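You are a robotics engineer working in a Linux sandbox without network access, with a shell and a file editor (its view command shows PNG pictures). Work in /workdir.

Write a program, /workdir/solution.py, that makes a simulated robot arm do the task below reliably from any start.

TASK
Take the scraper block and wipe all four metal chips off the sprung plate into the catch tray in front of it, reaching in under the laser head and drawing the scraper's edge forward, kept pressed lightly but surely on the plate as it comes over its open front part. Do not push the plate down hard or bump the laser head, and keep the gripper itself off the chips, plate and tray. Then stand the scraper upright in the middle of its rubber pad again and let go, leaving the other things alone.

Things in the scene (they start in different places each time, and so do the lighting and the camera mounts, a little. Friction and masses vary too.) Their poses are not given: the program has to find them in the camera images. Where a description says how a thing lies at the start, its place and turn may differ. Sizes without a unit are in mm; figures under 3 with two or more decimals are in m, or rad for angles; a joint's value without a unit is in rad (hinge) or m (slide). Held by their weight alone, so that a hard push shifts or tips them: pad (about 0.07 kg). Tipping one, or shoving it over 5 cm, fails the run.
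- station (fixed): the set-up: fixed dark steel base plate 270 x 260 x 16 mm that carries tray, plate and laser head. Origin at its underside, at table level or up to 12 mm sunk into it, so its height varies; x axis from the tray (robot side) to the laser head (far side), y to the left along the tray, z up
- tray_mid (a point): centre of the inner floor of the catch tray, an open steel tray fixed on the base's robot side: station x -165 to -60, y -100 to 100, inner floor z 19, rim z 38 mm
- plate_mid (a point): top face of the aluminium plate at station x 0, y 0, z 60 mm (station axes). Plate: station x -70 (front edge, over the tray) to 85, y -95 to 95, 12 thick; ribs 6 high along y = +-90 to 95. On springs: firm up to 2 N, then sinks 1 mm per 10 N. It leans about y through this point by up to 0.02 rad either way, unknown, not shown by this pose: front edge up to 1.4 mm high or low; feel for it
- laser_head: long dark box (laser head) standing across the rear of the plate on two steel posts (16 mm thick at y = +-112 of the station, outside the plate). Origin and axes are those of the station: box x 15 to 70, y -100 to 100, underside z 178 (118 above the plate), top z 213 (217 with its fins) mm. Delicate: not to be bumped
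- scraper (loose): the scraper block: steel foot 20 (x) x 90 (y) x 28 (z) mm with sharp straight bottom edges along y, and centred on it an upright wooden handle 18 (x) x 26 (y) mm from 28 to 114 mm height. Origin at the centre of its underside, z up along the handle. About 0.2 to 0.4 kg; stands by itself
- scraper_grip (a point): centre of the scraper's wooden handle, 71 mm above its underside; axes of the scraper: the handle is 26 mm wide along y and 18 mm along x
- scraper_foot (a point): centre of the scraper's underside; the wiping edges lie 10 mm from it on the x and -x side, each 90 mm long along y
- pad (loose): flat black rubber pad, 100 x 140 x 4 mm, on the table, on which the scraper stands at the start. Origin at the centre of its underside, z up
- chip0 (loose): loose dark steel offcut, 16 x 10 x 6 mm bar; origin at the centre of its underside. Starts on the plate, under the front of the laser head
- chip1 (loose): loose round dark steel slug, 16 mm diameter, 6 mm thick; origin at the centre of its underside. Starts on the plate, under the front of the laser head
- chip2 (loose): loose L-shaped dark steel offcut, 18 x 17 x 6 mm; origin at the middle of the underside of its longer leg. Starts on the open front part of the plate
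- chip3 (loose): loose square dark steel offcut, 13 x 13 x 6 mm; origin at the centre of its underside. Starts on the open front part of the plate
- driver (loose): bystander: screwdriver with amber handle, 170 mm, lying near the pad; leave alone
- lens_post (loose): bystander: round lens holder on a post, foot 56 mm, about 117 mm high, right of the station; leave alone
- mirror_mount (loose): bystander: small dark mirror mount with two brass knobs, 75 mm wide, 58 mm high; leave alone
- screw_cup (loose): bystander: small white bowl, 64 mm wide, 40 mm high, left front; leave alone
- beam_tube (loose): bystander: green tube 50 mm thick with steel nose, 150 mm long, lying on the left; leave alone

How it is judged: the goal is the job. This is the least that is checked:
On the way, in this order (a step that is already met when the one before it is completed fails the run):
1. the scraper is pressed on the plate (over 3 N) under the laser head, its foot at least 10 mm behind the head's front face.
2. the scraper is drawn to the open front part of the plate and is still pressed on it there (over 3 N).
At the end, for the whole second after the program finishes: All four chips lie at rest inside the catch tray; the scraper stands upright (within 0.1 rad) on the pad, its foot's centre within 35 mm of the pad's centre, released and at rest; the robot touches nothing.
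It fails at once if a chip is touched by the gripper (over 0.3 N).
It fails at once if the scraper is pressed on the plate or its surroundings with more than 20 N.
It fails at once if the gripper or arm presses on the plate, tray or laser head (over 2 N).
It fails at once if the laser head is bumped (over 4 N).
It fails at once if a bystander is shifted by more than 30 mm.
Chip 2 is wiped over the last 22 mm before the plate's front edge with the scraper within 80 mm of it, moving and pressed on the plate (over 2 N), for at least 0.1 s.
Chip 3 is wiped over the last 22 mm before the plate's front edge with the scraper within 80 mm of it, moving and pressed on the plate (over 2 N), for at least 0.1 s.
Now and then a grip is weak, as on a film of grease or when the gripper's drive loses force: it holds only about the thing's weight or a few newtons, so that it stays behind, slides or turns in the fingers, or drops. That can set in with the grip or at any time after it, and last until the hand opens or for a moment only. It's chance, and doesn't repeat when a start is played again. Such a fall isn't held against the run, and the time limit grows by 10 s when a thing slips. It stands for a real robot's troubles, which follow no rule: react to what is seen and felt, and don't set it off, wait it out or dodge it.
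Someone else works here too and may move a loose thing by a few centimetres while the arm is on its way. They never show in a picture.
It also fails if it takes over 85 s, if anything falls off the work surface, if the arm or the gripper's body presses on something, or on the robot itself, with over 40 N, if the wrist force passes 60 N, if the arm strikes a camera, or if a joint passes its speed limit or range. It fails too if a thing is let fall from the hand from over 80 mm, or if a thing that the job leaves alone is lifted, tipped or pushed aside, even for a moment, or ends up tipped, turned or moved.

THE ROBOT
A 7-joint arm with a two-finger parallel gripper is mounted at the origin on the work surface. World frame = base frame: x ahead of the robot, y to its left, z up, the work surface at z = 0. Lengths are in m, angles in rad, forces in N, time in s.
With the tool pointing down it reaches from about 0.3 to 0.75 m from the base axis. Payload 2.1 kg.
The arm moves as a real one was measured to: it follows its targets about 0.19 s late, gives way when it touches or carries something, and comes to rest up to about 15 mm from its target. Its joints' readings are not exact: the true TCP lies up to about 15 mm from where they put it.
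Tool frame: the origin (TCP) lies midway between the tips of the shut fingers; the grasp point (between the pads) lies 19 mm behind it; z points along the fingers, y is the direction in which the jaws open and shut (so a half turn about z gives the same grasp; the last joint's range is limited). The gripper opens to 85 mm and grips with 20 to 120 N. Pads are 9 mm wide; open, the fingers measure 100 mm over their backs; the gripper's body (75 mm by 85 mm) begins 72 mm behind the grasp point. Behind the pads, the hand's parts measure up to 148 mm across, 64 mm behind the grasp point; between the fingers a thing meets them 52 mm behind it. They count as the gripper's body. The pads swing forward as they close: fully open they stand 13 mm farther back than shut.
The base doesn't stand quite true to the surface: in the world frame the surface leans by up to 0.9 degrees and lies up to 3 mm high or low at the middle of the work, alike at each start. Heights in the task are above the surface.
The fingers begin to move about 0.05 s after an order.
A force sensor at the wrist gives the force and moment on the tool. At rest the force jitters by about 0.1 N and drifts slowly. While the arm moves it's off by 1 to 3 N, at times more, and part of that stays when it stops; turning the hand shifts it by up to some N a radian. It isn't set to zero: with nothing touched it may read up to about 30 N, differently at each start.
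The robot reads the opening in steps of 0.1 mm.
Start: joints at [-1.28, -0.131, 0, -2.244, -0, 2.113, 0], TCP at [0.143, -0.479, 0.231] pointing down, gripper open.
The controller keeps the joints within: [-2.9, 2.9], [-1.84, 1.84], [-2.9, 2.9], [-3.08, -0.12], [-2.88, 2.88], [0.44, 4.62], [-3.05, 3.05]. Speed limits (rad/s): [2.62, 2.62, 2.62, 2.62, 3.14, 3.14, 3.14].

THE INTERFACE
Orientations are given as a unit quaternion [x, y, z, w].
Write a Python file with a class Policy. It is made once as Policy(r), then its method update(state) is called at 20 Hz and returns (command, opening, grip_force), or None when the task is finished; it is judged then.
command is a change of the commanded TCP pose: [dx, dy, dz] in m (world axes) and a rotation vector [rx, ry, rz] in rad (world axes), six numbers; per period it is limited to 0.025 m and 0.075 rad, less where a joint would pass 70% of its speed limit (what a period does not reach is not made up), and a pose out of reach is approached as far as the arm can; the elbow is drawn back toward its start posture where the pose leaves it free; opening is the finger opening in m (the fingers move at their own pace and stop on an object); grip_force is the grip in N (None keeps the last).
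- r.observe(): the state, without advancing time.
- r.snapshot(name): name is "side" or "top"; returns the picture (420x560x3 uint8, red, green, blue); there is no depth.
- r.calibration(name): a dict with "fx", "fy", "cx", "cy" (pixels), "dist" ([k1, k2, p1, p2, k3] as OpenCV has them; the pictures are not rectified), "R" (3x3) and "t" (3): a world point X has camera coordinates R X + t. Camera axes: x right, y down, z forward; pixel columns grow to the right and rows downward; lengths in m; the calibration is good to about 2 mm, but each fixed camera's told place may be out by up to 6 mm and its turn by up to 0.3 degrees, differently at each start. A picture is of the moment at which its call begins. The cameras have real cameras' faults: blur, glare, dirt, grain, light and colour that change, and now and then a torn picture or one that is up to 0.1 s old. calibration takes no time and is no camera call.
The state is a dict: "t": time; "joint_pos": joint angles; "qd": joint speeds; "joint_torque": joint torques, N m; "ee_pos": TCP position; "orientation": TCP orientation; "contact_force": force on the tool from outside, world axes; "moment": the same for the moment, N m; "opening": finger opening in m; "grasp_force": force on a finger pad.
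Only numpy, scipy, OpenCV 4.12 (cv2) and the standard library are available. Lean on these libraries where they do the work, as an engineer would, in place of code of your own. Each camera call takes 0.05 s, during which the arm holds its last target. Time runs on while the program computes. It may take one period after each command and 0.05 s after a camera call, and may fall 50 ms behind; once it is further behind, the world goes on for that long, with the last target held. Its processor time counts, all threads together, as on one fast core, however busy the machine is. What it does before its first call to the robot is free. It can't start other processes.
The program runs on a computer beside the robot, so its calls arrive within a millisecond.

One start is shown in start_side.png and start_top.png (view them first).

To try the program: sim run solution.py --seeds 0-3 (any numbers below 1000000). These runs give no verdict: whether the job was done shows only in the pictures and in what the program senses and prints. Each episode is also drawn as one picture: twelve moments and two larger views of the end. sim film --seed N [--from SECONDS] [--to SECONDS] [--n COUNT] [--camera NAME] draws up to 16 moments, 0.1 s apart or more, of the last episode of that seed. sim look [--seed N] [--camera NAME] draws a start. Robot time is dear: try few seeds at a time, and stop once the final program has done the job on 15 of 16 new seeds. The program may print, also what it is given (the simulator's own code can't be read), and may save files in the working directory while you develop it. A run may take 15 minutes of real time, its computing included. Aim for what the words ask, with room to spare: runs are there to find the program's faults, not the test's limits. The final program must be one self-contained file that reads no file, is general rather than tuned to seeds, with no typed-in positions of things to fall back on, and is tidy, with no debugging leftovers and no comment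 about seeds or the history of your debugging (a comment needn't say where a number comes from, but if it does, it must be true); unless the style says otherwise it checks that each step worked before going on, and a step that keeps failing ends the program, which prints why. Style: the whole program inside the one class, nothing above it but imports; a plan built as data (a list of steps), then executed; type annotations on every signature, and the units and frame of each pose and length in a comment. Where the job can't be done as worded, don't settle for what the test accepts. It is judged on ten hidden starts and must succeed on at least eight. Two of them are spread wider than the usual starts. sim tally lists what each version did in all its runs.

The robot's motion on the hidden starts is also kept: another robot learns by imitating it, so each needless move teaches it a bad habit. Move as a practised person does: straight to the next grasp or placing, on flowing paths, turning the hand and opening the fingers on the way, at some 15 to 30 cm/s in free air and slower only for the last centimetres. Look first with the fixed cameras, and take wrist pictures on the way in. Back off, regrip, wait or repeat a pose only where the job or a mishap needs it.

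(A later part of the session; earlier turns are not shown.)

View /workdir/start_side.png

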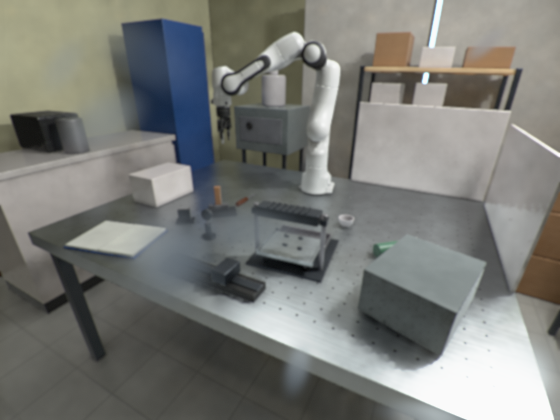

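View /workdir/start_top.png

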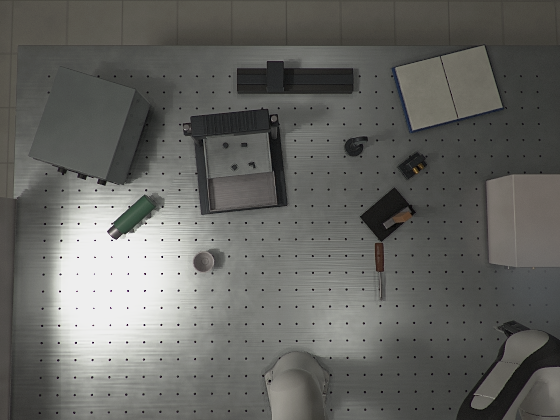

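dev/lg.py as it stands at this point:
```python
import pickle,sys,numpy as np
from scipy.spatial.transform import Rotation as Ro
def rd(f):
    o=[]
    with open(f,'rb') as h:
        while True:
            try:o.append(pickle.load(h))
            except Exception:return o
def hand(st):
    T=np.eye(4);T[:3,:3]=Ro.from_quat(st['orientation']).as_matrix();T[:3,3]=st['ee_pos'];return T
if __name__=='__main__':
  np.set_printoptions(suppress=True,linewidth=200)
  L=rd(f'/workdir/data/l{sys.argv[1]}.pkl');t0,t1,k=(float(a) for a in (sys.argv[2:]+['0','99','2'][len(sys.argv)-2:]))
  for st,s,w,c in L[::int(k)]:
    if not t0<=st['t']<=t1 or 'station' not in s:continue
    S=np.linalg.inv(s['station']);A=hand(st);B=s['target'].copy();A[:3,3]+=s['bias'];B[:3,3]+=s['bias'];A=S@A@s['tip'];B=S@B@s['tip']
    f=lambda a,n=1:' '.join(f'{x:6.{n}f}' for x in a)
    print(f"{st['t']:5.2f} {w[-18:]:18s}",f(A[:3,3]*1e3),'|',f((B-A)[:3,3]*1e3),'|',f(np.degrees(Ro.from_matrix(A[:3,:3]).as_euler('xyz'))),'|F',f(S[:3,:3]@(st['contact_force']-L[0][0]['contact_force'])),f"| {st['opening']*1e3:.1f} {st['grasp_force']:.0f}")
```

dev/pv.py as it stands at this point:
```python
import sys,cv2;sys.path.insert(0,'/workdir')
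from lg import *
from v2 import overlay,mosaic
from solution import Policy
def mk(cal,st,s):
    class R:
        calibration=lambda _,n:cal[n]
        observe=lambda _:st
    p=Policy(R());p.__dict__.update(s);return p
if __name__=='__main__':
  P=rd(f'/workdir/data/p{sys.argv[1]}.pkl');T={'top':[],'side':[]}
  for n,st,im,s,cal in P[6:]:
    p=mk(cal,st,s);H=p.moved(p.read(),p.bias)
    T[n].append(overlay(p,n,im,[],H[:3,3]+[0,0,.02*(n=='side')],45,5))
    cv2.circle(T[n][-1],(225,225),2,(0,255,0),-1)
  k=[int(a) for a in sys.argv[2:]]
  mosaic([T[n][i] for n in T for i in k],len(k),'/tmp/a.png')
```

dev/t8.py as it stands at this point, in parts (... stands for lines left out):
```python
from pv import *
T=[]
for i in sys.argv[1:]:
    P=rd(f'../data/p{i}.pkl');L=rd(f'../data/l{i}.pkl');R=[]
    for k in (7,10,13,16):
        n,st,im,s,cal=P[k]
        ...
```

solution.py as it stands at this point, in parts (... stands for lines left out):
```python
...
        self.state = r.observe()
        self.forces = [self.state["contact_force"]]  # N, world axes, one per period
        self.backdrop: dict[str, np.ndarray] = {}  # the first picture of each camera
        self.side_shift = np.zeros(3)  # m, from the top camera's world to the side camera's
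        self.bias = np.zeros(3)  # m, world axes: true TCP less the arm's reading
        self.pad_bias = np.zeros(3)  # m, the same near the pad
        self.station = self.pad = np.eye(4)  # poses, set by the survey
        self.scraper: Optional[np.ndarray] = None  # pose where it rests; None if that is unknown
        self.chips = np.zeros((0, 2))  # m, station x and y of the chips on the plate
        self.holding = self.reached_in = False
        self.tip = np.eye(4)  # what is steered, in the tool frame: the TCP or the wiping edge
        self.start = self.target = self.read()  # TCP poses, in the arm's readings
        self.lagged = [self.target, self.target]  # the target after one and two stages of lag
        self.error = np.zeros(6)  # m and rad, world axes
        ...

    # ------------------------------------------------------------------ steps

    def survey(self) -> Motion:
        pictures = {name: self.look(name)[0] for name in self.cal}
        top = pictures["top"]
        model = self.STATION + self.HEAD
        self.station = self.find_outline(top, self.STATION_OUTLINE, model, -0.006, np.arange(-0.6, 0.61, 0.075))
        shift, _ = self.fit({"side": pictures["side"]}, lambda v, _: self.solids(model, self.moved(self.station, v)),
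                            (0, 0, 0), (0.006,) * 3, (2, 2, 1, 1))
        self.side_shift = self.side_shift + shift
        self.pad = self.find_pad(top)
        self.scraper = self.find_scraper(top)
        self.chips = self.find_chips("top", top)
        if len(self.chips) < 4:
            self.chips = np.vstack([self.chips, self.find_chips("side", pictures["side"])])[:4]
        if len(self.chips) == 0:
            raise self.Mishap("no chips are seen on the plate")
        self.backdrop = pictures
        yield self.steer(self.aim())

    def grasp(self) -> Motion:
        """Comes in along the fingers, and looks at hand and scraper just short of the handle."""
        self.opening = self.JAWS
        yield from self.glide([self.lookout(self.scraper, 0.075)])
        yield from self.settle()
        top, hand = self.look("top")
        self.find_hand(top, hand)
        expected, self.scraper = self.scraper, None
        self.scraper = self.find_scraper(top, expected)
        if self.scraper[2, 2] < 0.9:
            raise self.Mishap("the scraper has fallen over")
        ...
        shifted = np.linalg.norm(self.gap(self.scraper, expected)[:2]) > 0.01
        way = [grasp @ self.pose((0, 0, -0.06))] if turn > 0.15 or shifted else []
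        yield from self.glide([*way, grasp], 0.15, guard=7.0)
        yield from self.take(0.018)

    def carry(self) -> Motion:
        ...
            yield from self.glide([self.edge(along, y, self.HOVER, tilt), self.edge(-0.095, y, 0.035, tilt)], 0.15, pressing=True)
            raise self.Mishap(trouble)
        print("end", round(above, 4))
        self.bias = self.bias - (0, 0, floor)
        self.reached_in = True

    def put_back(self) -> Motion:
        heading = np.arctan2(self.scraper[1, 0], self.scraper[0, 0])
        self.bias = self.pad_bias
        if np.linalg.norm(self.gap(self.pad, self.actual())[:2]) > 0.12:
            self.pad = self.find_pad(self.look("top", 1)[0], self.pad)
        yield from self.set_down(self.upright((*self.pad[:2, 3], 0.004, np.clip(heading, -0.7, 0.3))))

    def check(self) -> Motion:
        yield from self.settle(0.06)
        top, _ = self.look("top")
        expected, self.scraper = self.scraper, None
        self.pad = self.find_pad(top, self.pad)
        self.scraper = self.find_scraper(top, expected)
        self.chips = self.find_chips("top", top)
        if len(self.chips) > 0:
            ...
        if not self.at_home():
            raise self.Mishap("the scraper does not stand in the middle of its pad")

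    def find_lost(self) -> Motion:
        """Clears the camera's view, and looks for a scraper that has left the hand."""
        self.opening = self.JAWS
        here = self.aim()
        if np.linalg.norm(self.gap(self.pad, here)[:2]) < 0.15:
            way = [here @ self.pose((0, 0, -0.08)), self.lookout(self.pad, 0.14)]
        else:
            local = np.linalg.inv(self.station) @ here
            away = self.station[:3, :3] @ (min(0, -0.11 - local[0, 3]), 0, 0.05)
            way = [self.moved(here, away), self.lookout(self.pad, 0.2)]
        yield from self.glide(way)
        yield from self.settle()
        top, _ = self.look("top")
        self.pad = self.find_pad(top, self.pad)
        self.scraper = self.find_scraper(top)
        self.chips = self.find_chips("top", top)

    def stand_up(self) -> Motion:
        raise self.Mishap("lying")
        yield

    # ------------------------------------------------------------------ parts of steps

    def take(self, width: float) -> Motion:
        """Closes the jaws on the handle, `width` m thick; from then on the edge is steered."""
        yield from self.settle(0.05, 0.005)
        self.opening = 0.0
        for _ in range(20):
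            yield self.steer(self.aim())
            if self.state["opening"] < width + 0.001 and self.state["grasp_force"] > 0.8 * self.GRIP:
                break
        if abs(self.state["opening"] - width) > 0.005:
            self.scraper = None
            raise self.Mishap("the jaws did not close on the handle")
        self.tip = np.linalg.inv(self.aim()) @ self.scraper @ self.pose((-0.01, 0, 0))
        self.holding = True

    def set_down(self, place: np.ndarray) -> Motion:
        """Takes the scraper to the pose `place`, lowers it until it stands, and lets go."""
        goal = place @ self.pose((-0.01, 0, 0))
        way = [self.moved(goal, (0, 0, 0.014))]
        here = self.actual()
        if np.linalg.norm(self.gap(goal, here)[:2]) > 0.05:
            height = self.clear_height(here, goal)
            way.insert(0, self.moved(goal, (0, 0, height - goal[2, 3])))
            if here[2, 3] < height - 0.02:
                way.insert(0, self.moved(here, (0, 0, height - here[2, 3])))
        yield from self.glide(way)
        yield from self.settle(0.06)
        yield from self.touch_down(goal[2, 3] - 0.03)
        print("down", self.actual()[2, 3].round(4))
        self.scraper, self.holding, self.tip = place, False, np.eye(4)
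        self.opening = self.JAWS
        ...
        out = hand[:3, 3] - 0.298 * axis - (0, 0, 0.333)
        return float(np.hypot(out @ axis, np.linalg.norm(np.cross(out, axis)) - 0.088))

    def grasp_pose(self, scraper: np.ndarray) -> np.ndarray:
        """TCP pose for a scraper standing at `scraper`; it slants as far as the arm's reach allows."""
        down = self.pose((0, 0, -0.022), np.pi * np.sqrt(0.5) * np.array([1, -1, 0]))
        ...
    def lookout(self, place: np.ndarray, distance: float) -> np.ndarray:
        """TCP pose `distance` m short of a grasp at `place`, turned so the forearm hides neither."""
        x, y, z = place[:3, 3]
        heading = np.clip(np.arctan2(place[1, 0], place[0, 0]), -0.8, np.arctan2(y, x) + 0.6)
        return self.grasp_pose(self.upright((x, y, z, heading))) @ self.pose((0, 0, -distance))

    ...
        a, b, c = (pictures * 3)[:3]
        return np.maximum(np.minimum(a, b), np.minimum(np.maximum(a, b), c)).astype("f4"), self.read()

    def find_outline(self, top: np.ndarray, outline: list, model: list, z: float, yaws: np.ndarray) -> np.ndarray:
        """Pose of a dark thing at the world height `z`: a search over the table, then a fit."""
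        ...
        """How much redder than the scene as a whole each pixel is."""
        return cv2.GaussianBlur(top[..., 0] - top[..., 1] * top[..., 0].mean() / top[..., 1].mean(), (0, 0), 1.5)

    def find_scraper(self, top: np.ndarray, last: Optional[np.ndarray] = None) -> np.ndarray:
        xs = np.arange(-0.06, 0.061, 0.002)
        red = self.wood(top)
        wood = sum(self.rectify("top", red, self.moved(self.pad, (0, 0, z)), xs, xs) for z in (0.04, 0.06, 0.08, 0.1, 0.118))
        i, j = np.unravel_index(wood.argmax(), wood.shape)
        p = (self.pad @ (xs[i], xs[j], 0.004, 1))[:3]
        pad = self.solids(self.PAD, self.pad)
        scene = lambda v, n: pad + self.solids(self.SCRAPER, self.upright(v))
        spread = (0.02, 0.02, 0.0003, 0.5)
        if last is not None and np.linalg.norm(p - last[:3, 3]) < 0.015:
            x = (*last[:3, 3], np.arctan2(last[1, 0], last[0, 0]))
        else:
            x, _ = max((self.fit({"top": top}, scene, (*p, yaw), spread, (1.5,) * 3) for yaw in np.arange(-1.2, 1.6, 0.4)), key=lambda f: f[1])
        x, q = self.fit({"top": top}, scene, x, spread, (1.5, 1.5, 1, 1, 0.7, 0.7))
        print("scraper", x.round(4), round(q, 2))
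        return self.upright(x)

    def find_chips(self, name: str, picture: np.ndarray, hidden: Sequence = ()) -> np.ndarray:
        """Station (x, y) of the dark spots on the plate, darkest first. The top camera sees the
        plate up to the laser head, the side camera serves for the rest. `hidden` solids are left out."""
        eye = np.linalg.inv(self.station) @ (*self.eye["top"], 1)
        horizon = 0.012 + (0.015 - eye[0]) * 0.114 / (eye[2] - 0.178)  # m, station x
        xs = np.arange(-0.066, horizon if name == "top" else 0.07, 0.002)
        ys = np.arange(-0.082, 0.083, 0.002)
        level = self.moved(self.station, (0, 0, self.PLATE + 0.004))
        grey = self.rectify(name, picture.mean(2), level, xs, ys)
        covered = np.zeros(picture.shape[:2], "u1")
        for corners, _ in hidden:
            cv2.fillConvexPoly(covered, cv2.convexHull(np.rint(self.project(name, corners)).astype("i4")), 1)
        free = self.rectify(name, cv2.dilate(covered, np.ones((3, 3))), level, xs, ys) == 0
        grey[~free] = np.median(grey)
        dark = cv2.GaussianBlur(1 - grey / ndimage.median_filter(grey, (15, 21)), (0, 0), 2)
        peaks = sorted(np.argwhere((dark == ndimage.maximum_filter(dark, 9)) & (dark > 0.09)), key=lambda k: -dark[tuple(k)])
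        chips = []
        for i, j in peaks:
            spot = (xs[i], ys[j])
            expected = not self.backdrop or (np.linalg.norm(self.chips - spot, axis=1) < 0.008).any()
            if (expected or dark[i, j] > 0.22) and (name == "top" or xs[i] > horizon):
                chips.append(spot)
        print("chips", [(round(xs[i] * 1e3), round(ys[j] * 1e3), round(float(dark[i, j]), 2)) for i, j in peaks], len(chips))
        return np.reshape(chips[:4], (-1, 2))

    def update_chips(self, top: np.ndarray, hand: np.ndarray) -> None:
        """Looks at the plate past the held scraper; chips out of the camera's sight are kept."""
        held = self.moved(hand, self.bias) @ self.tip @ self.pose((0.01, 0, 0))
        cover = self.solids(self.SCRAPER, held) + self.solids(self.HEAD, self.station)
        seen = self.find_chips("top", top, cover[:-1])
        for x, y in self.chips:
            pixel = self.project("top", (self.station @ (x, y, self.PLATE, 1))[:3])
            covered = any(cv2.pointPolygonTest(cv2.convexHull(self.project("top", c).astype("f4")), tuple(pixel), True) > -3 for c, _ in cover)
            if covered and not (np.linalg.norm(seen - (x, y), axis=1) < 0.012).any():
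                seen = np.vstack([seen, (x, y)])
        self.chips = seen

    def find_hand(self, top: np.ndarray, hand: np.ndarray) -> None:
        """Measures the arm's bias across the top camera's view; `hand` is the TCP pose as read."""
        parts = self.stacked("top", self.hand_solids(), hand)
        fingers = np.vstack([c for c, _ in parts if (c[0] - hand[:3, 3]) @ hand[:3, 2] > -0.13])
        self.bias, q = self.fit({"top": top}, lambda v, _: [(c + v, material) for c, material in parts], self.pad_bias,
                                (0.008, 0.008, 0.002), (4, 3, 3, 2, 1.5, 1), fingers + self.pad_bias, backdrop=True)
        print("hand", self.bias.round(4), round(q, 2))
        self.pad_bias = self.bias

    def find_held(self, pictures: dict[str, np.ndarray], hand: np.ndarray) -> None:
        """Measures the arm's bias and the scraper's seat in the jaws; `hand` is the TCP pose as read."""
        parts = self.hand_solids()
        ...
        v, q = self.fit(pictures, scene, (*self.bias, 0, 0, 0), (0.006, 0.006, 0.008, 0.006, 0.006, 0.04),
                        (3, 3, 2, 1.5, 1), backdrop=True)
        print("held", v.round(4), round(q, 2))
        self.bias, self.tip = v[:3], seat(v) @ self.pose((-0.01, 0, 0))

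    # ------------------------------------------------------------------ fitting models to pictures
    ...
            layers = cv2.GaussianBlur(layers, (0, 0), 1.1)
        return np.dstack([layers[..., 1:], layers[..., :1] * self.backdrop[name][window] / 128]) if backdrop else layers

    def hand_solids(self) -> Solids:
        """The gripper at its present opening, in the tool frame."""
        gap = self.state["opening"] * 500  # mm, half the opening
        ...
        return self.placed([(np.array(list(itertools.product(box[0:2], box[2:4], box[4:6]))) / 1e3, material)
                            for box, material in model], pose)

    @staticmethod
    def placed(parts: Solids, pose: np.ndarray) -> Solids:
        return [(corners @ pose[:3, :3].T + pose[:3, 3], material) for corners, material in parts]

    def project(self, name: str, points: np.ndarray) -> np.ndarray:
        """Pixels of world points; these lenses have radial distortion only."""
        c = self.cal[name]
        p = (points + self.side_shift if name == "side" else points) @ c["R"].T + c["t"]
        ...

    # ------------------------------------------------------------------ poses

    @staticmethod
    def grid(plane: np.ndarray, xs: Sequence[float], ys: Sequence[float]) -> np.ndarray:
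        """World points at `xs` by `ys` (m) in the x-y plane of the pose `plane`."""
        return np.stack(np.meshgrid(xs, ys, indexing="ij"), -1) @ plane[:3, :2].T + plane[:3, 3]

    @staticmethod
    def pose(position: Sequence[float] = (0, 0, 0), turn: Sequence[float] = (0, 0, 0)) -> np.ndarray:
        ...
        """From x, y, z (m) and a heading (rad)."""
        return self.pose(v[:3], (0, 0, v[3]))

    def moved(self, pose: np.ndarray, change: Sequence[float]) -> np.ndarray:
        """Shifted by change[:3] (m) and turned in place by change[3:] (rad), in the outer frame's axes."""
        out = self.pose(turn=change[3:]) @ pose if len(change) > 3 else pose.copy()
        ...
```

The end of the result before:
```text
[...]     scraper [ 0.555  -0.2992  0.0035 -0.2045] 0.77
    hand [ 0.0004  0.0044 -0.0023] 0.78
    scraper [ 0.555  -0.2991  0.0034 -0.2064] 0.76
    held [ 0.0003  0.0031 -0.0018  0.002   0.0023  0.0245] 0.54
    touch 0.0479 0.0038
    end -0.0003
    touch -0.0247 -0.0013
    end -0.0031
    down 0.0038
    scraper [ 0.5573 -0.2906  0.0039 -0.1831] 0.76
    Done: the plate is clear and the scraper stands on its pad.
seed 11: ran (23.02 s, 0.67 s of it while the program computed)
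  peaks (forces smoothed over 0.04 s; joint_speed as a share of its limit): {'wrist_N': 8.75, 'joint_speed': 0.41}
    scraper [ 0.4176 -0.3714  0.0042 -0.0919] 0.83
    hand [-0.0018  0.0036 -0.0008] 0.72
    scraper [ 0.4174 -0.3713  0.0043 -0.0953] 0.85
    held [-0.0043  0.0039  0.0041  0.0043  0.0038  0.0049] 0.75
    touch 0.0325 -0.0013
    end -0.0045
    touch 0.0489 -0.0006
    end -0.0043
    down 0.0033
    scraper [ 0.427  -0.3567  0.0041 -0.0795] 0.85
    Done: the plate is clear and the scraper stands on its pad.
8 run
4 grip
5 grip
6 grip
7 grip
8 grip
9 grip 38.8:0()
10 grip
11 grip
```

```bash
cd /workdir; python3 dev/lg.py 9 18 22.4 2; sim film --seed 9 --from 19.5 --to 22.3 --n 8 --camera top; cd dev; python3 -c "
from pv import *
P=rd('../data/p9.pkl');T=[]
for n,st,im,s,cal in P[6:]:
  if n=='top' and st['t']>16: p=mk(cal,st,s);T.append(overlay(p,n,im,[],np.array([.42,-.18,0]),45,4))
mosaic(T[1::3],5,'/tmp/a.png')"
```

View /tmp/a.png

```text
18.00 ack/set_down/glide -103.7   15.7   91.6 |  -35.2  -25.8    4.8 |   -1.2  -40.6    0.3 |F    1.5   -0.3   -3.3 | 15.6 109
18.10 ack/set_down/glide -118.7    5.4   92.8 |  -39.6  -30.5    3.6 |   -1.1  -38.4    0.2 |F   -0.6   -0.2   -3.6 | 15.6 109
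18.20 ack/set_down/glide -136.9   -7.7   92.9 |  -42.1  -33.3    3.5 |   -0.8  -35.7   -0.2 |F   -1.0    0.6   -3.0 | 15.6 109
18.30 ack/set_down/glide -156.7  -23.0   93.1 |  -44.0  -34.8    3.3 |   -0.5  -32.8   -0.6 |F    0.5    1.2   -2.5 | 15.6 109
18.40 ack/set_down/glide -178.8  -38.5   93.1 |  -44.0  -36.4    3.2 |   -0.2  -29.6   -1.0 |F   -0.3   -0.6   -2.9 | 15.6 109
18.50 ack/set_down/glide -201.4  -53.6   93.8 |  -43.4  -38.3    2.5 |   -0.1  -26.2   -1.3 |F   -1.0    0.1   -2.9 | 15.6 109
18.60 ack/set_down/glide -222.8  -68.9   95.5 |  -43.4  -39.6    0.9 |   -0.0  -22.8   -1.5 |F    0.2    0.1   -3.2 | 15.6 109
18.70 ack/set_down/glide -243.2  -85.3   97.7 |  -43.4  -38.9   -1.3 |   -0.1  -19.4   -1.7 |F    1.2   -0.9   -3.2 | 15.6 109
18.80 ack/set_down/glide -263.7 -102.1  100.4 |  -41.6  -36.6   -4.0 |   -0.3  -16.2   -1.9 |F   -0.3   -1.3   -3.0 | 15.6 109
18.90 ack/set_down/glide -284.0 -118.4  102.1 |  -38.0  -33.1   -5.7 |   -0.4  -13.0   -2.2 |F    0.3    1.0   -2.1 | 15.6 109
19.00 ack/set_down/glide -303.1 -133.5  101.7 |  -32.9  -28.9   -6.6 |   -0.4   -9.9   -2.5 |F   -1.1    0.1   -3.2 | 15.6 109
19.10 ack/set_down/glide -320.0 -146.8   99.8 |  -26.8  -24.0  -11.6 |   -0.4   -7.1   -2.7 |F   -0.7   -0.3   -3.2 | 15.6 109
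19.20 ack/set_down/glide -333.8 -158.4   96.6 |  -20.4  -18.0  -19.8 |   -0.3   -4.6   -2.8 |F   -2.2   -1.1   -2.6 | 15.6 109
19.30 ack/set_down/glide -343.8 -168.4   90.6 |  -13.4  -10.4  -27.5 |   -0.4   -2.7   -2.8 |F    0.2   -0.6   -1.7 | 15.6 109
19.40 ack/set_down/glide -351.6 -173.8   81.5 |   -5.8   -5.0  -32.6 |   -0.2   -1.2   -2.8 |F   -0.2   -1.2   -2.4 | 15.6 109
19.50 ack/set_down/glide -357.9 -173.6   70.5 |    0.6   -5.3  -34.2 |    0.6    0.1   -3.0 |F    0.1   -0.2   -3.4 | 15.6 110
19.60 ack/set_down/glide -361.3 -174.3   56.2 |    4.0   -4.5  -28.7 |    0.8    1.0   -3.2 |F   -1.6   -0.8   -3.6 | 15.6 109
19.70 ack/set_down/glide -362.2 -176.9   41.0 |    4.9   -1.9  -16.6 |    0.4    1.3   -2.8 |F    0.3   -0.4   -4.6 | 15.6 109
19.80 ck/set_down/settle -362.9 -177.7   28.9 |    5.6   -1.2   -4.5 |    0.2    1.4   -2.3 |F    0.7    0.1   -4.6 | 15.6 109
19.90 et_down/touch_down -364.1 -176.4   22.9 |    6.8   -2.4    0.1 |    0.4    1.5   -2.0 |F   -0.0   -0.3   -4.7 | 15.6 109
20.00 et_down/touch_down -364.3 -176.3   22.3 |    7.0   -2.5   -2.1 |    0.5    1.5   -2.0 |F   -0.5    0.0   -3.8 | 15.6 109
20.10 et_down/touch_down -362.8 -178.4   22.7 |    5.5   -0.5   -5.4 |    0.4    1.2   -2.1 |F   -0.1   -0.2   -4.0 | 15.6 109
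20.20 et_down/touch_down -361.1 -180.3   22.4 |    3.8    1.5   -7.8 |    0.2    0.9   -2.3 |F   -0.1   -0.3   -3.7 | 15.6 109
20.30 et_down/touch_down -359.8 -181.1   22.1 |    2.5    2.2  -10.3 |    0.1    0.7   -2.3 |F   -0.2   -0.2   -3.8 | 15.6 109
20.40 et_down/touch_down -358.7 -181.1   21.5 |    1.4    2.3  -12.5 |   -0.0    0.5   -2.3 |F   -0.3    0.0   -3.2 | 15.6 109
20.50 et_down/touch_down -358.1 -180.7   19.7 |    0.7    1.8  -13.5 |   -0.0    0.5   -2.3 |F    0.1   -0.6   -3.2 | 15.6 109
20.60 et_down/touch_down -358.1 -180.1   17.0 |    0.8    1.2  -13.7 |   -0.0    0.5   -2.3 |F    0.1   -0.1   -3.7 | 15.6 109
20.70 et_down/touch_down -358.5 -179.7   13.9 |    1.2    0.9  -13.3 |    0.0    0.4   -2.3 |F    0.3   -0.1   -3.6 | 15.6 109
20.80 et_down/touch_down -358.8 -179.6   10.8 |    1.5    0.8  -13.0 |    0.1    0.4   -2.4 |F   -0.2   -0.1   -3.8 | 15.6 109
20.90 et_down/touch_down -358.7 -179.7    7.8 |    1.4    0.9  -12.8 |    0.1    0.3   -2.4 |F    0.1   -0.4   -3.5 | 15.6 109
21.00 et_down/touch_down -358.3 -179.7    5.0 |    1.0    0.9  -12.8 |    0.0    0.3   -2.5 |F   -0.3   -0.7   -4.0 | 15.6 109
21.10 put_back/set_down  -346.9 -166.1   80.6 |    0.2    0.6  -11.8 |  179.7   43.6  -92.7 |F   -2.1   -0.5   10.0 | 15.6 111
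21.20 put_back/set_down  -346.4 -165.9   80.6 |   -0.3    0.4  -11.8 |  179.8   43.6  -92.6 |F   -0.3   -0.3   -1.0 | 21.5 0
21.30 ack/set_down/glide -346.4 -165.5   80.2 |   -0.3   -0.7  -10.7 |  179.9   43.7  -92.6 |F   -0.4   -0.3   -0.8 | 36.4 0
21.40 ack/set_down/glide -346.3 -165.4   79.9 |   -0.6   -5.3   -5.7 |  179.9   43.8  -92.6 |F   -0.4   -0.3   -0.4 | 51.5 0
21.50 ack/set_down/glide -346.2 -165.8   79.8 |   -1.1  -12.8    2.8 |  180.0   43.7  -92.6 |F   -0.3   -0.1   -0.5 | 64.6 0
21.60 ack/set_down/glide -346.5 -167.5   80.0 |   -1.3  -21.1   13.1 | -179.9   43.7  -92.7 |F   -0.3    0.4   -1.4 | 65.0 0
21.70 ack/set_down/glide -344.9 -174.3   82.0 |   -3.3  -25.0   22.4 | -179.4   43.3  -92.9 |F   -0.6   -0.1   -1.4 | 65.0 0
21.80 ack/set_down/glide -343.2 -184.3   89.3 |   -5.4  -25.1   25.8 | -178.8   43.2  -92.6 |F   -0.1    0.8   -0.2 | 65.0 0
21.90 ack/set_down/glide -343.1 -195.7  101.6 |   -6.0  -22.0   22.2 | -178.4   43.4  -91.9 |F    0.3   -0.1    0.2 | 65.0 0
22.00 ack/set_down/glide -343.8 -208.1  114.7 |   -5.5  -14.8   14.6 | -178.1   43.5  -91.3 |F   -0.7   -0.6    1.4 | 65.0 0
22.10 ack/set_down/glide -344.9 -218.9  124.8 |   -4.5   -5.1    5.6 | -178.2   43.4  -91.4 |F   -0.3   -0.8    0.4 | 65.0 0
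22.20 check/settle       -345.9 -225.2  130.5 |   -3.4    1.2    0.0 | -178.4   43.2  -91.7 |F   -0.5   -1.0    0.7 | 65.0 0
picture: /workdir/pics/part_1_9.png
```

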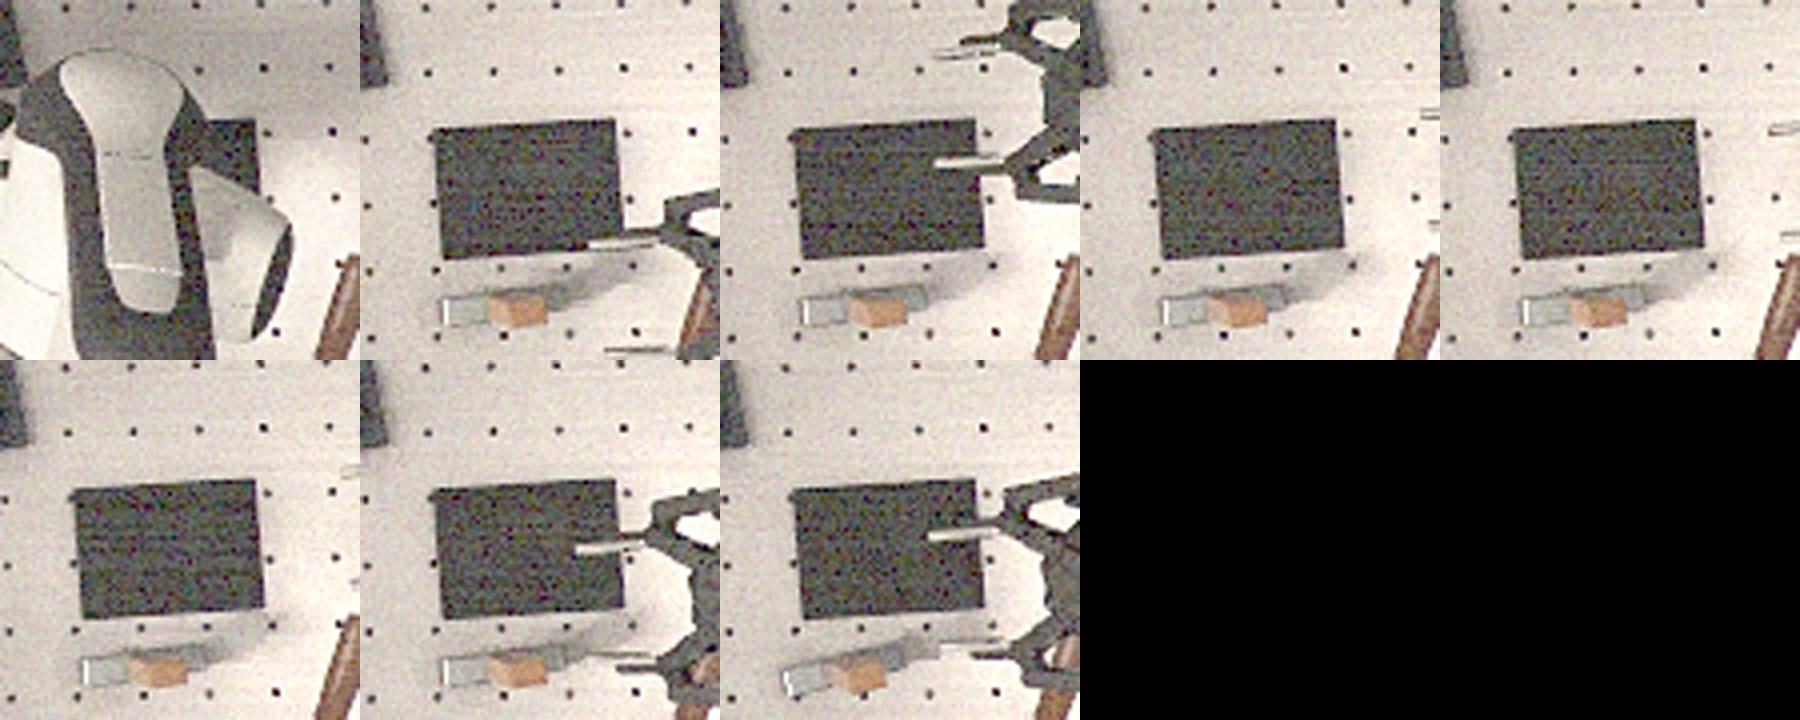

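```bash
cd /workdir; python3 - <<'E'
s=open('solution.py').read()
def rep(a,b):
    global s
    assert s.count(a)==1,(s.count(a),a);s=s.replace(a,b)
def fn(name,new):
    global s
    i=s.index(f"    def {name}(");j=min(k for k in(s.find("\n    def ",i+5),s.find("\n    # ---",i+5),s.find("\n    @",i+5)) if k>0)
    s=s[:i]+new.strip('\n')+'\n'+s[j:]
fn('survey','''
    def survey(self) -> Motion:
        pictures = {name: self.look(name)[0] for name in self.cal}
        top, model = pictures["top"], self.STATION + self.HEAD
        table = np.arange(0.18, 0.83, 0.005), np.arange(-0.58, 0.48, 0.005)  # m, world x and y
        station = self.find_outline(top, self.STATION_OUTLINE, model, *table, -0.006, np.arange(-0.6, 0.61, 0.075), 0.4)
        pad = self.find_outline(top, self.PAD_OUTLINE, self.PAD, *table, 0.0, np.arange(-1.5, 1.6, 0.15), 0.4)
        if station is None or pad is None:
            raise self.Mishap("the station or the pad is not seen")
        self.station, self.pad = station, pad
        shift, _ = self.fit({"side": pictures["side"]}, lambda v, _: self.solids(model, self.moved(station, v)),
                            (0, 0, 0), (0.006,) * 3, (2, 2, 1, 1))
        self.side_shift = self.side_shift + shift
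        self.scraper = self.find_scraper(top)
        self.chips = self.find_chips("top", top)
        if len(self.chips) < 4:
            self.chips = np.vstack([self.chips, self.find_chips("side", pictures["side"])])[:4]
        if len(self.chips) == 0:
            raise self.Mishap("no chips are seen on the plate")
        elsewhere = self.silhouette("top", self.solids(self.SCRAPER, self.scraper), 5) == 0
        self.other_wood = cv2.dilate(np.maximum(self.wood(top), 0), np.ones((3, 3))) * elsewhere
        self.backdrop = pictures
        yield self.steer(self.aim())
''')
rep('''        self.side_shift = np.zeros(3)''','''        self.other_wood = np.zeros((420, 560), "f4")  # how red the first top picture is without the scraper
        self.side_shift = np.zeros(3)''')
rep("self.start = self.target = self.read()  # TCP poses,","self.target = self.read()  # TCP pose,")
fn('put_back','''
    def put_back(self) -> Motion:
        """Stands the scraper in the middle of the pad, which is looked at again on the way down."""
        heading = np.clip(self.heading(self.scraper), -0.7, 0.3)
        self.bias = self.pad_bias
        place = self.upright((*self.pad[:2, 3], 0.004, heading))
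        yield from self.bring(place)
        self.find_pad(self.look("top", 1)[0])
        if np.linalg.norm(self.gap(self.pad, place)[:2]) > 0.01:
            place = self.upright((*self.pad[:2, 3], 0.004, heading))
            yield from self.glide([self.moved(self.aim(), (0, 0, 0.01)), self.over(place, 0.01)])
        yield from self.set_down(place)
''')
rep('''        self.pad = self.find_pad(top, self.pad)
        self.scraper = self.find_scraper(top, expected)''','''        self.find_pad(top)
        self.scraper = self.find_scraper(top, expected)''')
rep('''        self.find_hand(top, hand)
        expected''','''        self.find_hand(top, hand)
        self.find_pad(top)
        expected''')
fn('find_lost','''
    def find_lost(self) -> Motion:
        """Clears the camera's view, and looks for a scraper that has left the hand."""
        self.opening = self.JAWS
        here = self.aim()
        if np.linalg.norm(self.gap(self.pad, here)[:2]) < 0.12:
            way = [here @ self.pose((0, 0, -0.05)), self.lookout(self.pad, 0.14)]
        else:
            x = (np.linalg.inv(self.station) @ here)[0, 3]
            way = [self.moved(here, self.station[:3, :3] @ (np.clip(-0.09 - x, -0.1, 0), 0, 0.05)), self.lookout(self.pad, 0.18)]
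        yield from self.glide(way)
        yield from self.settle()
        top, hand = self.look("top")
        self.find_hand(top, hand)
        self.find_pad(top)
        self.scraper = self.find_scraper(top)
        self.chips = self.find_chips("top", top, self.solids(self.SCRAPER, self.scraper))
''')
fn('stand_up','''
    def stand_up(self) -> Motion:
        """Takes a lying scraper by its handle's narrow faces, and stands it on the pad."""
        lying, self.scraper = self.scraper, None
        on_station = self.support(lying[:3, 3]) > 0.008
        for slant in (0.62, 0.54, 0.46):
            pinch = lying @ self.pose((-0.003, 0, 0.068), (0, -np.pi / 2 - slant, 0))
            if self.WRIST_REACH[0] < self.wrist_distance(pinch) < self.WRIST_REACH[1]:
                break
        pinch = min((pinch, pinch @ self.pose(turn=(0, 0, np.pi))), key=lambda hand: abs(self.twist(hand) - 0.4))
        self.opening = 0.052
        if on_station:
            self.bias = self.plate_bias
        above = self.moved(pinch @ self.pose((0, 0, -0.06)), (0, 0, 0.05))
        yield from self.glide([above])
        yield from self.glide([self.moved(pinch, (0, 0, 0 if on_station else 0.01))], 0.1, guard=5.0)
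        if not on_station:
            yield from self.settle()
            yield from self.touch_down(pinch[2, 3] - 0.025)
            self.bias = self.bias + (0, 0, pinch[2, 3] - 0.009 - self.actual()[2, 3])
            yield from self.glide([self.moved(pinch, (0, 0, -0.003))], pressing=True)
        yield from self.take(lying, 0.026)
        # Turned like this, the hand ends up on the robot's right, well within the arm's reach.
        place = self.upright((*self.pad[:2, 3], 0.004, np.arctan2(self.pad[1, 3], self.pad[0, 3]) - 2.1))
        end = self.over(place, 0.0) @ np.linalg.inv(self.tip)
        x, y = (above[:2, 3] + end[:2, 3]) / 2
        twist = (self.twist(pinch) + self.twist(end)) / 2
        midway = self.upright((x, y, 0.22, np.arctan2(y, x) - twist)) @ self.pose(turn=(np.pi, 0, 0))
        yield from self.glide([above @ self.tip, midway @ self.tip, self.over(place, 0.09), self.over(place, 0.02)])
        self.bias = self.pad_bias
        yield from self.set_down(place)
        yield from self.glide([self.moved(self.aim(), (0, 0, 0.05))])
        self.scraper = place @ self.pose(turn=(0, 0, np.pi))
''')
rep('''        self.pad_bias = np.zeros(3)  # m, the same near the pad''','''        self.pad_bias = self.plate_bias = self.bias  # m, the same near the pad and near the plate''')
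rep("self.bias = self.bias - (0, 0, floor)","self.bias = self.plate_bias = self.bias - (0, 0, floor)")
rep("        self.bias, self.tip = v[:3], seat(v) @ self.pose((-0.01, 0, 0))","        self.bias = self.plate_bias = v[:3]\n        self.tip = seat(v) @ self.pose((-0.01, 0, 0))")
rep("yield from self.take(0.018)","yield from self.take(self.scraper, 0.018)")
fn('take','''
    def take(self, scraper: np.ndarray, width: float) -> Motion:
        """Closes the jaws on the handle, `width` m thick; from then on the edge is steered."""
        yield from self.settle(0.05, 0.005)
        self.opening = 0.0
        for _ in range(16):
            yield self.steer(self.aim())
            if self.state["opening"] < width + 0.001 and self.state["grasp_force"] > 0.8 * self.GRIP:
                break
        if abs(self.state["opening"] - width) > 0.005 or self.state["grasp_force"] < 0.35 * self.GRIP:
            self.scraper = None
            raise self.Mishap("the jaws have no firm hold of the handle")
        self.tip = np.linalg.inv(self.aim()) @ self.over(scraper, 0.0)
        self.holding = True
''')
fn('set_down','''
    def bring(self, place: np.ndarray) -> Motion:
        """Carries the scraper to just above the pose `place`."""
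        here, way = self.actual(), [self.over(place, 0.01)]
        if np.linalg.norm(self.gap(place, here)[:2]) > 0.05:
            height = self.clear_height(here, place)
            way.insert(0, self.over(place, height - place[2, 3]))
            if here[2, 3] < height - 0.025:
                way.insert(0, self.moved(here, (0, 0, height - here[2, 3])))
        yield from self.glide(way)

    def set_down(self, place: np.ndarray) -> Motion:
        """Lowers the scraper onto the pose `place` until it stands, lets go and draws back."""
        yield from self.settle(0.08)
        yield from self.touch_down(place[2, 3] - 0.03)
        print("down", self.actual()[2, 3].round(4))
        self.scraper, self.holding, self.tip = place, False, np.eye(4)
        self.opening = self.JAWS
        for _ in range(4):
            yield self.steer(self.aim(), pressing=True)
        yield from self.glide([self.aim() @ self.pose((0, 0, -0.085))], 0.2)
''')
rep('''    def grasp_pose(''','''    def twist(self, hand: np.ndarray) -> float:
        """About where the last joint stands (rad) with the TCP at the pose `hand`."""
        angle = np.arctan2(hand[1, 3], hand[0, 3]) - np.arctan2(hand[1, 1], hand[0, 1]) - np.pi / 2
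        return (angle + np.pi) % (2 * np.pi) - np.pi

    def over(self, scraper: np.ndarray, height: float) -> np.ndarray:
        """Pose of the wiping edge with the scraper `height` m above the pose `scraper`."""
        return self.moved(scraper @ self.pose((-0.01, 0, 0)), (0, 0, height))

    def support(self, point: np.ndarray) -> float:
        """World height (m) of the station, pad or table under a world point."""
        height = 0.0
        for frame, model in ((self.pad, self.PAD), (self.station, self.STATION)):
            x, y, _ = (point - frame[:3, 3]) @ frame[:3, :3] * 1e3
            for (x0, x1, y0, y1, _, z), material in model:
                if x0 < x < x1 and y0 < y < y1:
                    height = frame[2, 3] + (19 if material == "tray" else z) / 1e3
        return height

    def grasp_pose(''')
rep("heading = np.clip(np.arctan2(place[1, 0], place[0, 0]), -0.8,","heading = np.clip(self.heading(place), -0.8,")
rep('''    def moved(self''','''    @staticmethod
    def heading(pose: np.ndarray) -> float:
        """Direction (rad) of the pose's x axis, seen from above."""
        return np.arctan2(pose[1, 0], pose[0, 0])

    def moved(self''')
fn('find_outline','''
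    def find_outline(self, top: np.ndarray, outline: list, model: list, xs: np.ndarray, ys: np.ndarray, z: float,
                     headings: np.ndarray, least: float) -> Optional[np.ndarray]:
        """Pose of a dark thing: a search over world `xs` and `ys` (m, 5 mm apart) at the height `z`,
        then a fit. None if its outline scores less than `least` out of 1."""
        cell, rim = 0.005, 45  # m, and cells
        wide = [axis[0] + cell * np.arange(-rim, len(axis) + rim) for axis in (xs, ys)]
        grey = cv2.GaussianBlur(np.log(top.mean(2) + 8), (0, 0), 1.2)
        maps = {h: self.rectify("top", grey, self.pose((0, 0, h / 1e3)), *wide) for h in {line[2] for line in outline}}
        found = []
        for heading in headings:
            score = 0
            for a, b, h in outline:
                points = np.linspace(a, b, 9)[1:-1] @ self.pose(turn=(0, 0, heading))[:2, :2].T / 1e3 / cell
                dx, dy = points[-1] - points[0]
                left = np.array([-dy, dx]) * 1.6 / np.hypot(dx, dy)
                light, dark = (sum(maps[h][rim + i:i - rim, rim + j:j - rim] for i, j in np.rint(side).astype(int))
                               for side in (points + left, points - left))
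                score = score + np.sqrt(np.clip((light - dark) / len(points), 0, 1)) / len(outline)
            i, j = np.unravel_index(score.argmax(), score.shape)
            found.append((score[i, j], xs[i], ys[j], z, heading))
        score, *guess = max(found)
        if score < least:
            return None
        v, _ = self.fit({"top": top}, lambda v, _: self.solids(model, self.upright(v)), guess, (0.02, 0.02, 0.0003, 0.1))
        return self.upright(v)
''')
fn('find_pad','''
    def find_pad(self, top: np.ndarray) -> None:
        """Follows the pad if it has been moved a little; it stays as known while it is hidden."""
        near = np.arange(-0.07, 0.071, 0.005)
        pad = self.find_outline(top, self.PAD_OUTLINE, self.PAD, self.pad[0, 3] + near, self.pad[1, 3] + near, 0.0,
                                self.heading(self.pad) + np.arange(-0.45, 0.46, 0.15), 0.62)
        print("pad", None if pad is None else (self.gap(pad, self.pad) * 1e3).round())
        if pad is not None and np.linalg.norm(self.gap(pad, self.pad)[:2]) > 0.005:
            self.pad = pad
''')
fn('find_scraper','''
    def find_scraper(self, top: np.ndarray, last: Optional[np.ndarray] = None) -> np.ndarray:
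        """The scraper's pose, standing or lying. Its wooden handle shows where to look: on the pad
        at first, later anywhere, but first of all at the pose `last`."""
        wood = self.wood(top) - 1.3 * self.other_wood
        if self.backdrop:
            plane, xs, ys = np.eye(4), np.arange(0.15, 0.8, 0.003), np.arange(-0.6, 0.45, 0.003)
        else:
            plane, xs, ys = self.pad, np.arange(-0.054, 0.055, 0.003), np.arange(-0.06, 0.061, 0.003)
        points = self.grid(plane, xs, ys)
        column = np.mean([self.sample(wood, points + (0, 0, z)) for z in (0.04, 0.06, 0.08, 0.1, 0.118)], axis=0)
        peaks = (column == ndimage.maximum_filter(column, 25)) & (column > max(0.5 * column.max(), 2))
        spots = points[peaks][np.argsort(-column[peaks])][:2 if self.backdrop else 1]
        if len(spots) == 0:
            raise self.Mishap("the scraper is not seen")
        still = [] if last is None else [spot for spot in spots if np.linalg.norm((spot - last[:3, 3])[:2]) < 0.015]
        found = [self.fit_scraper(top, wood, spot, last if still else None) for spot in still or spots]
        print("scraper", round(column.max(), 1), [(round(g, 2), p[:3, 3].round(4), p[:3, 2].round(2), round(self.heading(p), 2)) for g, p in found])
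        return max(found, key=lambda f: f[0])[1]

    def fit_scraper(self, top: np.ndarray, wood: np.ndarray, spot: np.ndarray,
                    last: Optional[np.ndarray]) -> tuple[float, np.ndarray]:
        """Tries the scraper standing and lying near the world point `spot`. Returns how much of
        the picture the best pose explains that the bare scene does not, and that pose."""
        ground = self.solids(self.PAD, self.pad) + self.solids(self.STATION, self.station)
        head = self.solids(self.HEAD, self.station)
        focus = spot + np.array([(-0.09, -0.09, 0), (0.09, 0.09, 0), (-0.09, -0.09, 0.1), (0.09, 0.09, 0.1)])

        def lying(v: Sequence[float]) -> np.ndarray:
            """From the handle's middle (x, y), a lift (m), and the direction from foot to handle."""
            along = np.array([np.cos(v[3]), np.sin(v[3]), 0])
            foot = np.array([v[0], v[1], 0]) - 0.071 * along
            floor = self.support(foot + 0.014 * along)
            rise = max(np.arctan2(max(self.support(foot + d * along) - floor, 0), d) for d in np.arange(0.03, 0.114, 0.003))
            return self.upright((*foot[:2], floor + 0.01 + v[2], v[3] + np.pi)) @ self.pose(turn=(0, rise - np.pi / 2, 0))

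        def attempt(kind: Callable, guess: Sequence[float], blurs: Sequence[float]) -> tuple[float, Callable, np.ndarray]:
            v, share = self.fit({"top": top}, lambda v, _: ground + self.solids(self.SCRAPER, kind(v)) + head, guess,
                                (0.02, 0.02, 0.0003, 0.5), blurs, focus)
            return share, kind, v

        headings = np.arange(-1.6, 1.3, 0.4) if last is None else [self.heading(last)]
        guesses = [(self.upright, (*spot[:2], self.support(spot), heading)) for heading in headings]
        if self.backdrop:
            near = np.arange(-0.09, 0.091, 0.002)
            points = self.grid(self.pose((*spot[:2], self.support(spot) + 0.018)), near, near)
            redness = self.sample(wood, points)
            blobs, _ = ndimage.label(redness > 0.45 * redness.max())
            handle = points[blobs == blobs.flat[redness.argmax()]][:, :2]
            dx, dy = np.linalg.svd(handle - handle.mean(0), full_matrices=False)[2][0]
            guesses += [(lying, (*handle.mean(0), 0, np.arctan2(dy, dx) + turn)) for turn in (0, np.pi)]
        tried = [attempt(kind, guess, (1.5,) * 3) for kind, guess in guesses]
        if self.backdrop: print("   ", [round(t[0], 2) for t in tried])
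        _, kind, v = max(tried, key=lambda t: t[0])
        share, kind, v = attempt(kind, v, (1.5, 1, 1, 0.7, 0.7))
        _, bare = self.fit({"top": top}, lambda v, _: ground + head, (0,), (0.001,), (0.7,), focus)
        return share - bare, kind(v)
''')
rep('''        covered = np.zeros(picture.shape[:2], "u1")
        for corners, _ in hidden:
            cv2.fillConvexPoly(covered, cv2.convexHull(np.rint(self.project(name, corners)).astype("i4")), 1)
        free = self.rectify(name, cv2.dilate(covered, np.ones((3, 3))), level, xs, ys) == 0
        grey[~free] = np.median(grey)
''','''        grey[self.rectify(name, self.silhouette(name, hidden, 2), level, xs, ys) > 0] = np.median(grey)
''')
rep('''        for x, y in self.chips:
            pixel = self.project("top", (self.station @ (x, y, self.PLATE, 1))[:3])
            covered = any(cv2.pointPolygonTest(cv2.convexHull(self.project("top", c).astype("f4")), tuple(pixel), True) > -3 for c, _ in cover)
''','''        mask = self.silhouette("top", cover, 3)
        for x, y in self.chips:
            covered = self.rectify("top", mask, self.moved(self.station, (0, 0, self.PLATE)), [x], [y]).any()
''')
rep('''    def hand_solids(''','''    def silhouette(self, name: str, solids: Solids, margin: int) -> np.ndarray:
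        """A mask of the pixels within `margin` px of the solids."""
        mask = np.zeros((420, 560), "u1")
        for corners, _ in solids:
            cv2.fillConvexPoly(mask, cv2.convexHull(np.rint(self.project(name, corners)).astype("i4")), 1)
        return cv2.dilate(mask, np.ones((2 * margin + 1,) * 2))

    def hand_solids(''')
rep("[(c + v, material) for c, material in parts], self.pad_bias,","[(c + v, material) for c, material in parts], self.pad_bias,")
rep('''        self.pad_bias = self.bias

''','''        if np.linalg.norm(self.gap(self.pad, hand)[:2]) < 0.2:
            self.pad_bias = self.bias

''')
open('solution.py','w').write(s)
E
cat > dev/t17.py <<'E'
# offline replay of survey and the standing-scraper looks on recorded pictures
from pv import *
import time
class R:
    def __init__(s,P): s.P=P;s.i=0
    def calibration(s,n): return s.P[0][4][n]
    def observe(s): return s.P[s.i][1]
    def snapshot(s,n): s.i+=1;return s.P[s.i-1][2]
def surveyed(P):
    p=Policy(R(P));next(p.survey());return p
if __name__=='__main__':
  for i in sys.argv[1:]:
    print('==',i);P=rd(f'../data/p{i}.pkl');t=time.process_time();p=surveyed(P);t1=time.process_time()
    for k in (6,len(P)-3):
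        top=np.median([x[2] for x in P[k:k+3]],0).astype('f4');t2=time.process_time();p.find_pad(top);t3=time.process_time();p.find_scraper(top,p.scraper if k==6 else p.upright((*p.pad[:2,3],.004,np.clip(p.heading(p.scraper),-.7,.3))))
        print('   t',round(t1-t,2),round(t3-t2,3),round(time.process_time()-t3,3))
E
cd dev; OMP_NUM_THREADS=1 python3 t17.py 0 1 2 3 4 5 6 7 8 9 10 11 | sed 's/np.float..//g;s/array//g' | grep -v chips
```

```text
== 0
scraper 22.1 [(0.13, ([ 0.4637, -0.3032,  0.0035]), ([0., 0., 1.]), (-0.24))]
pad [ 0. -0.  0.  0.  0.  4.]
    [0.75, 0.63, 0.62]
scraper 21.6 [(0.12, ([ 0.4637, -0.3033,  0.0036]), ([0., 0., 1.]), (-0.24))]
   t 1.19 0.024 0.375
pad [ 0. -0.  0.  0.  0.  1.]
    [0.81, 0.68, 0.67]
scraper 21.9 [(0.13, ([ 0.4631, -0.3006,  0.0038]), ([0., 0., 1.]), (-0.22))]
   t 1.19 0.023 0.379
== 1
scraper 26.1 [(0.13, ([ 0.3762, -0.3175,  0.0033]), ([0., 0., 1.]), (-0.2))]
pad [0. 0. 0. 0. 0. 3.]
    [0.74, 0.64, 0.64]
scraper 28.6 [(0.16, ([ 0.3773, -0.3129,  0.0035]), ([0., 0., 1.]), (-0.18))]
   t 0.96 0.025 0.374
pad [0. 0. 0. 0. 0. 2.]
    [0.77, 0.65, 0.65]
scraper 29.8 [(0.17, ([ 0.385 , -0.2962,  0.0034]), ([0., 0., 1.]), (-0.17))]
   t 0.96 0.025 0.363
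== 2
scraper 26.2 [(0.16, ([ 0.4296, -0.1762,  0.0039]), ([0., 0., 1.]), (-0.28))]
pad [-0. -0.  0.  0.  0. -1.]
    [0.61, 0.49, 0.56]
scraper 25.6 [(0.13, ([ 0.4296, -0.1762,  0.0039]), ([0., 0., 1.]), (-0.28))]
   t 0.92 0.021 0.392
pad [-0. -0. -0.  0.  0. -2.]
    [0.7, 0.54, 0.64]
scraper 25.5 [(0.14, ([ 0.4366, -0.178 ,  0.0039]), ([0., 0., 1.]), (-0.28))]
   t 0.92 0.022 0.383
== 3
scraper 22.1 [(0.16, ([ 0.4655, -0.2466,  0.004 ]), ([0., 0., 1.]), (0.49))]
pad [ 0. -0.  0.  0.  0. -0.]
    [0.69, 0.56, 0.53]
scraper 20.7 [(0.14, ([ 0.4654, -0.2466,  0.004 ]), ([0., 0., 1.]), (0.49))]
   t 1.03 0.022 0.343
pad [0. 0. 0. 0. 0. 1.]
    [0.77, 0.72, 0.65]
scraper 21.3 [(0.17, ([ 0.4824, -0.2415,  0.0038]), ([0., 0., 1.]), (0.31))]
   t 1.03 0.022 0.343
== 4
scraper 27.6 [(0.09, ([ 0.5251, -0.1671,  0.0031]), ([0., 0., 1.]), (0.53))]
pad [-0.  0.  0.  0.  0.  1.]
    [0.55, 0.41, 0.44]
scraper 20.9 [(0.07, ([ 0.5248, -0.1666,  0.0035]), ([0., 0., 1.]), (0.52))]
   t 1.14 0.021 0.383
pad [-0.  0.  0.  0.  0. -0.]
    [0.61, 0.44, 0.47]
scraper 22.8 [(0.09, ([ 0.5238, -0.1629,  0.0034]), ([0., 0., 1.]), (0.31))]
   t 1.14 0.023 0.42
== 5
scraper 24.2 [(0.15, ([ 0.5348, -0.1593,  0.0037]), ([0., 0., 1.]), (0.25))]
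pad [ 0. -0. -0.  0.  0.  3.]
    [0.68, 0.62, 0.54]
scraper 23.5 [(0.12, ([ 0.5346, -0.159 ,  0.0038]), ([0., 0., 1.]), (0.25))]
   t 1.05 0.022 0.362
pad [ 0. -0. -0.  0.  0.  3.]
    [0.74, 0.68, 0.58]
scraper 23.0 [(0.1, ([ 0.5382, -0.1589,  0.0037]), ([0., 0., 1.]), (0.26))]
   t 1.05 0.022 0.361
== 6
scraper 25.0 [(0.16, ([ 0.4211, -0.325 ,  0.0036]), ([0., 0., 1.]), (0.2))]
pad [0. 0. 0. 0. 0. 4.]
    [0.74, 0.64, 0.68]
scraper 21.8 [(0.11, ([ 0.4212, -0.3251,  0.0037]), ([0., 0., 1.]), (0.19))]
   t 0.94 0.021 0.361
pad [0. 0. 0. 0. 0. 3.]
    [0.71, 0.6, 0.61]
scraper 23.8 [(0.13, ([ 0.4157, -0.3105,  0.0038]), ([0., 0., 1.]), (0.2))]
   t 0.94 0.021 0.36
== 7
scraper 22.5 [(0.15, ([ 0.4079, -0.3119,  0.0037]), ([0., 0., 1.]), (0.21))]
pad [-0. -0. -0.  0.  0. -2.]
    [0.63, 0.54, 0.55]
scraper 22.9 [(0.1, ([ 0.4088, -0.3196,  0.0038]), ([0., 0., 1.]), (0.2))]
   t 1.07 0.024 0.4
pad [-0. -0. -0.  0.  0. -1.]
    [0.68, 0.54, 0.55]
scraper 22.6 [(0.13, ([ 0.4042, -0.307 ,  0.0039]), ([0., 0., 1.]), (0.21))]
   t 1.07 0.024 0.408
== 8
scraper 11.2 [(0.07, ([ 0.4199, -0.2553,  0.0038]), ([0., 0., 1.]), (-0.38))]
pad [ 0.  0. -0.  0.  0. -1.]
    [0.5, 0.45, 0.45]
scraper 16.6 [(0.06, ([ 0.4194, -0.2559,  0.0039]), ([0., 0., 1.]), (-0.38))]
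   t 1.02 0.023 0.391
pad [0. 0. 0. 0. 0. 1.]
    [0.52, 0.46, 0.47]
scraper 18.9 [(0.11, ([ 0.4268, -0.241 ,  0.0039]), ([0., 0., 1.]), (-0.36))]
   t 1.02 0.026 0.369
== 9
scraper 33.1 [(0.11, ([ 0.4288, -0.1653,  0.0037]), ([0., 0., 1.]), (0.09))]
pad [0. 0. 0. 0. 0. 3.]
    [0.57, 0.52, 0.44]
scraper 29.6 [(0.09, ([ 0.4293, -0.1643,  0.0036]), ([0., 0., 1.]), (0.1))]
   t 1.02 0.024 0.359
pad [0. 0. 0. 0. 0. 5.]
    [0.41, 0.41, 0.41, 0.4, 0.44, 0.44, 0.42, 0.4, 0.43, 0.43]
scraper 27.1 [(0.04, ([ 0.3274, -0.1315, -0.    ]), ([0., 0., 1.]), (0.21))]
   t 1.02 0.024 0.872
== 10
scraper 22.3 [(0.12, ([ 0.555 , -0.2989,  0.0038]), ([0., 0., 1.]), (-0.2))]
pad [ 0.  0.  0.  0.  0. 13.]
    [0.68, 0.57, 0.59]
scraper 21.9 [(0.1, ([ 0.5549, -0.299 ,  0.0037]), ([0., 0., 1.]), (-0.21))]
   t 1.07 0.023 0.435
pad [ 0.  1.  0.  0.  0. 16.]
    [0.69, 0.59, 0.6]
scraper 21.9 [(0.1, ([ 0.5573, -0.2906,  0.0036]), ([0., 0., 1.]), (-0.18))]
   t 1.07 0.021 0.415
== 11
scraper 29.4 [(0.27, ([ 0.4176, -0.3714,  0.0042]), ([0., 0., 1.]), (-0.09))]
pad [-0.  0. -0.  0.  0. -2.]
    [0.64, 0.51, 0.5]
scraper 34.7 [(0.21, ([ 0.4167, -0.3803,  0.0041]), ([0., 0., 1.]), (-0.1))]
   t 1.25 0.022 0.422
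pad [-0.  0. -0.  0.  0. -3.]
    [0.63, 0.48, 0.52]
scraper 34.5 [(0.15, ([ 0.4266, -0.3624,  0.004 ]), ([0., 0., 1.]), (-0.08))]
   t 1.25 0.021 0.447
```

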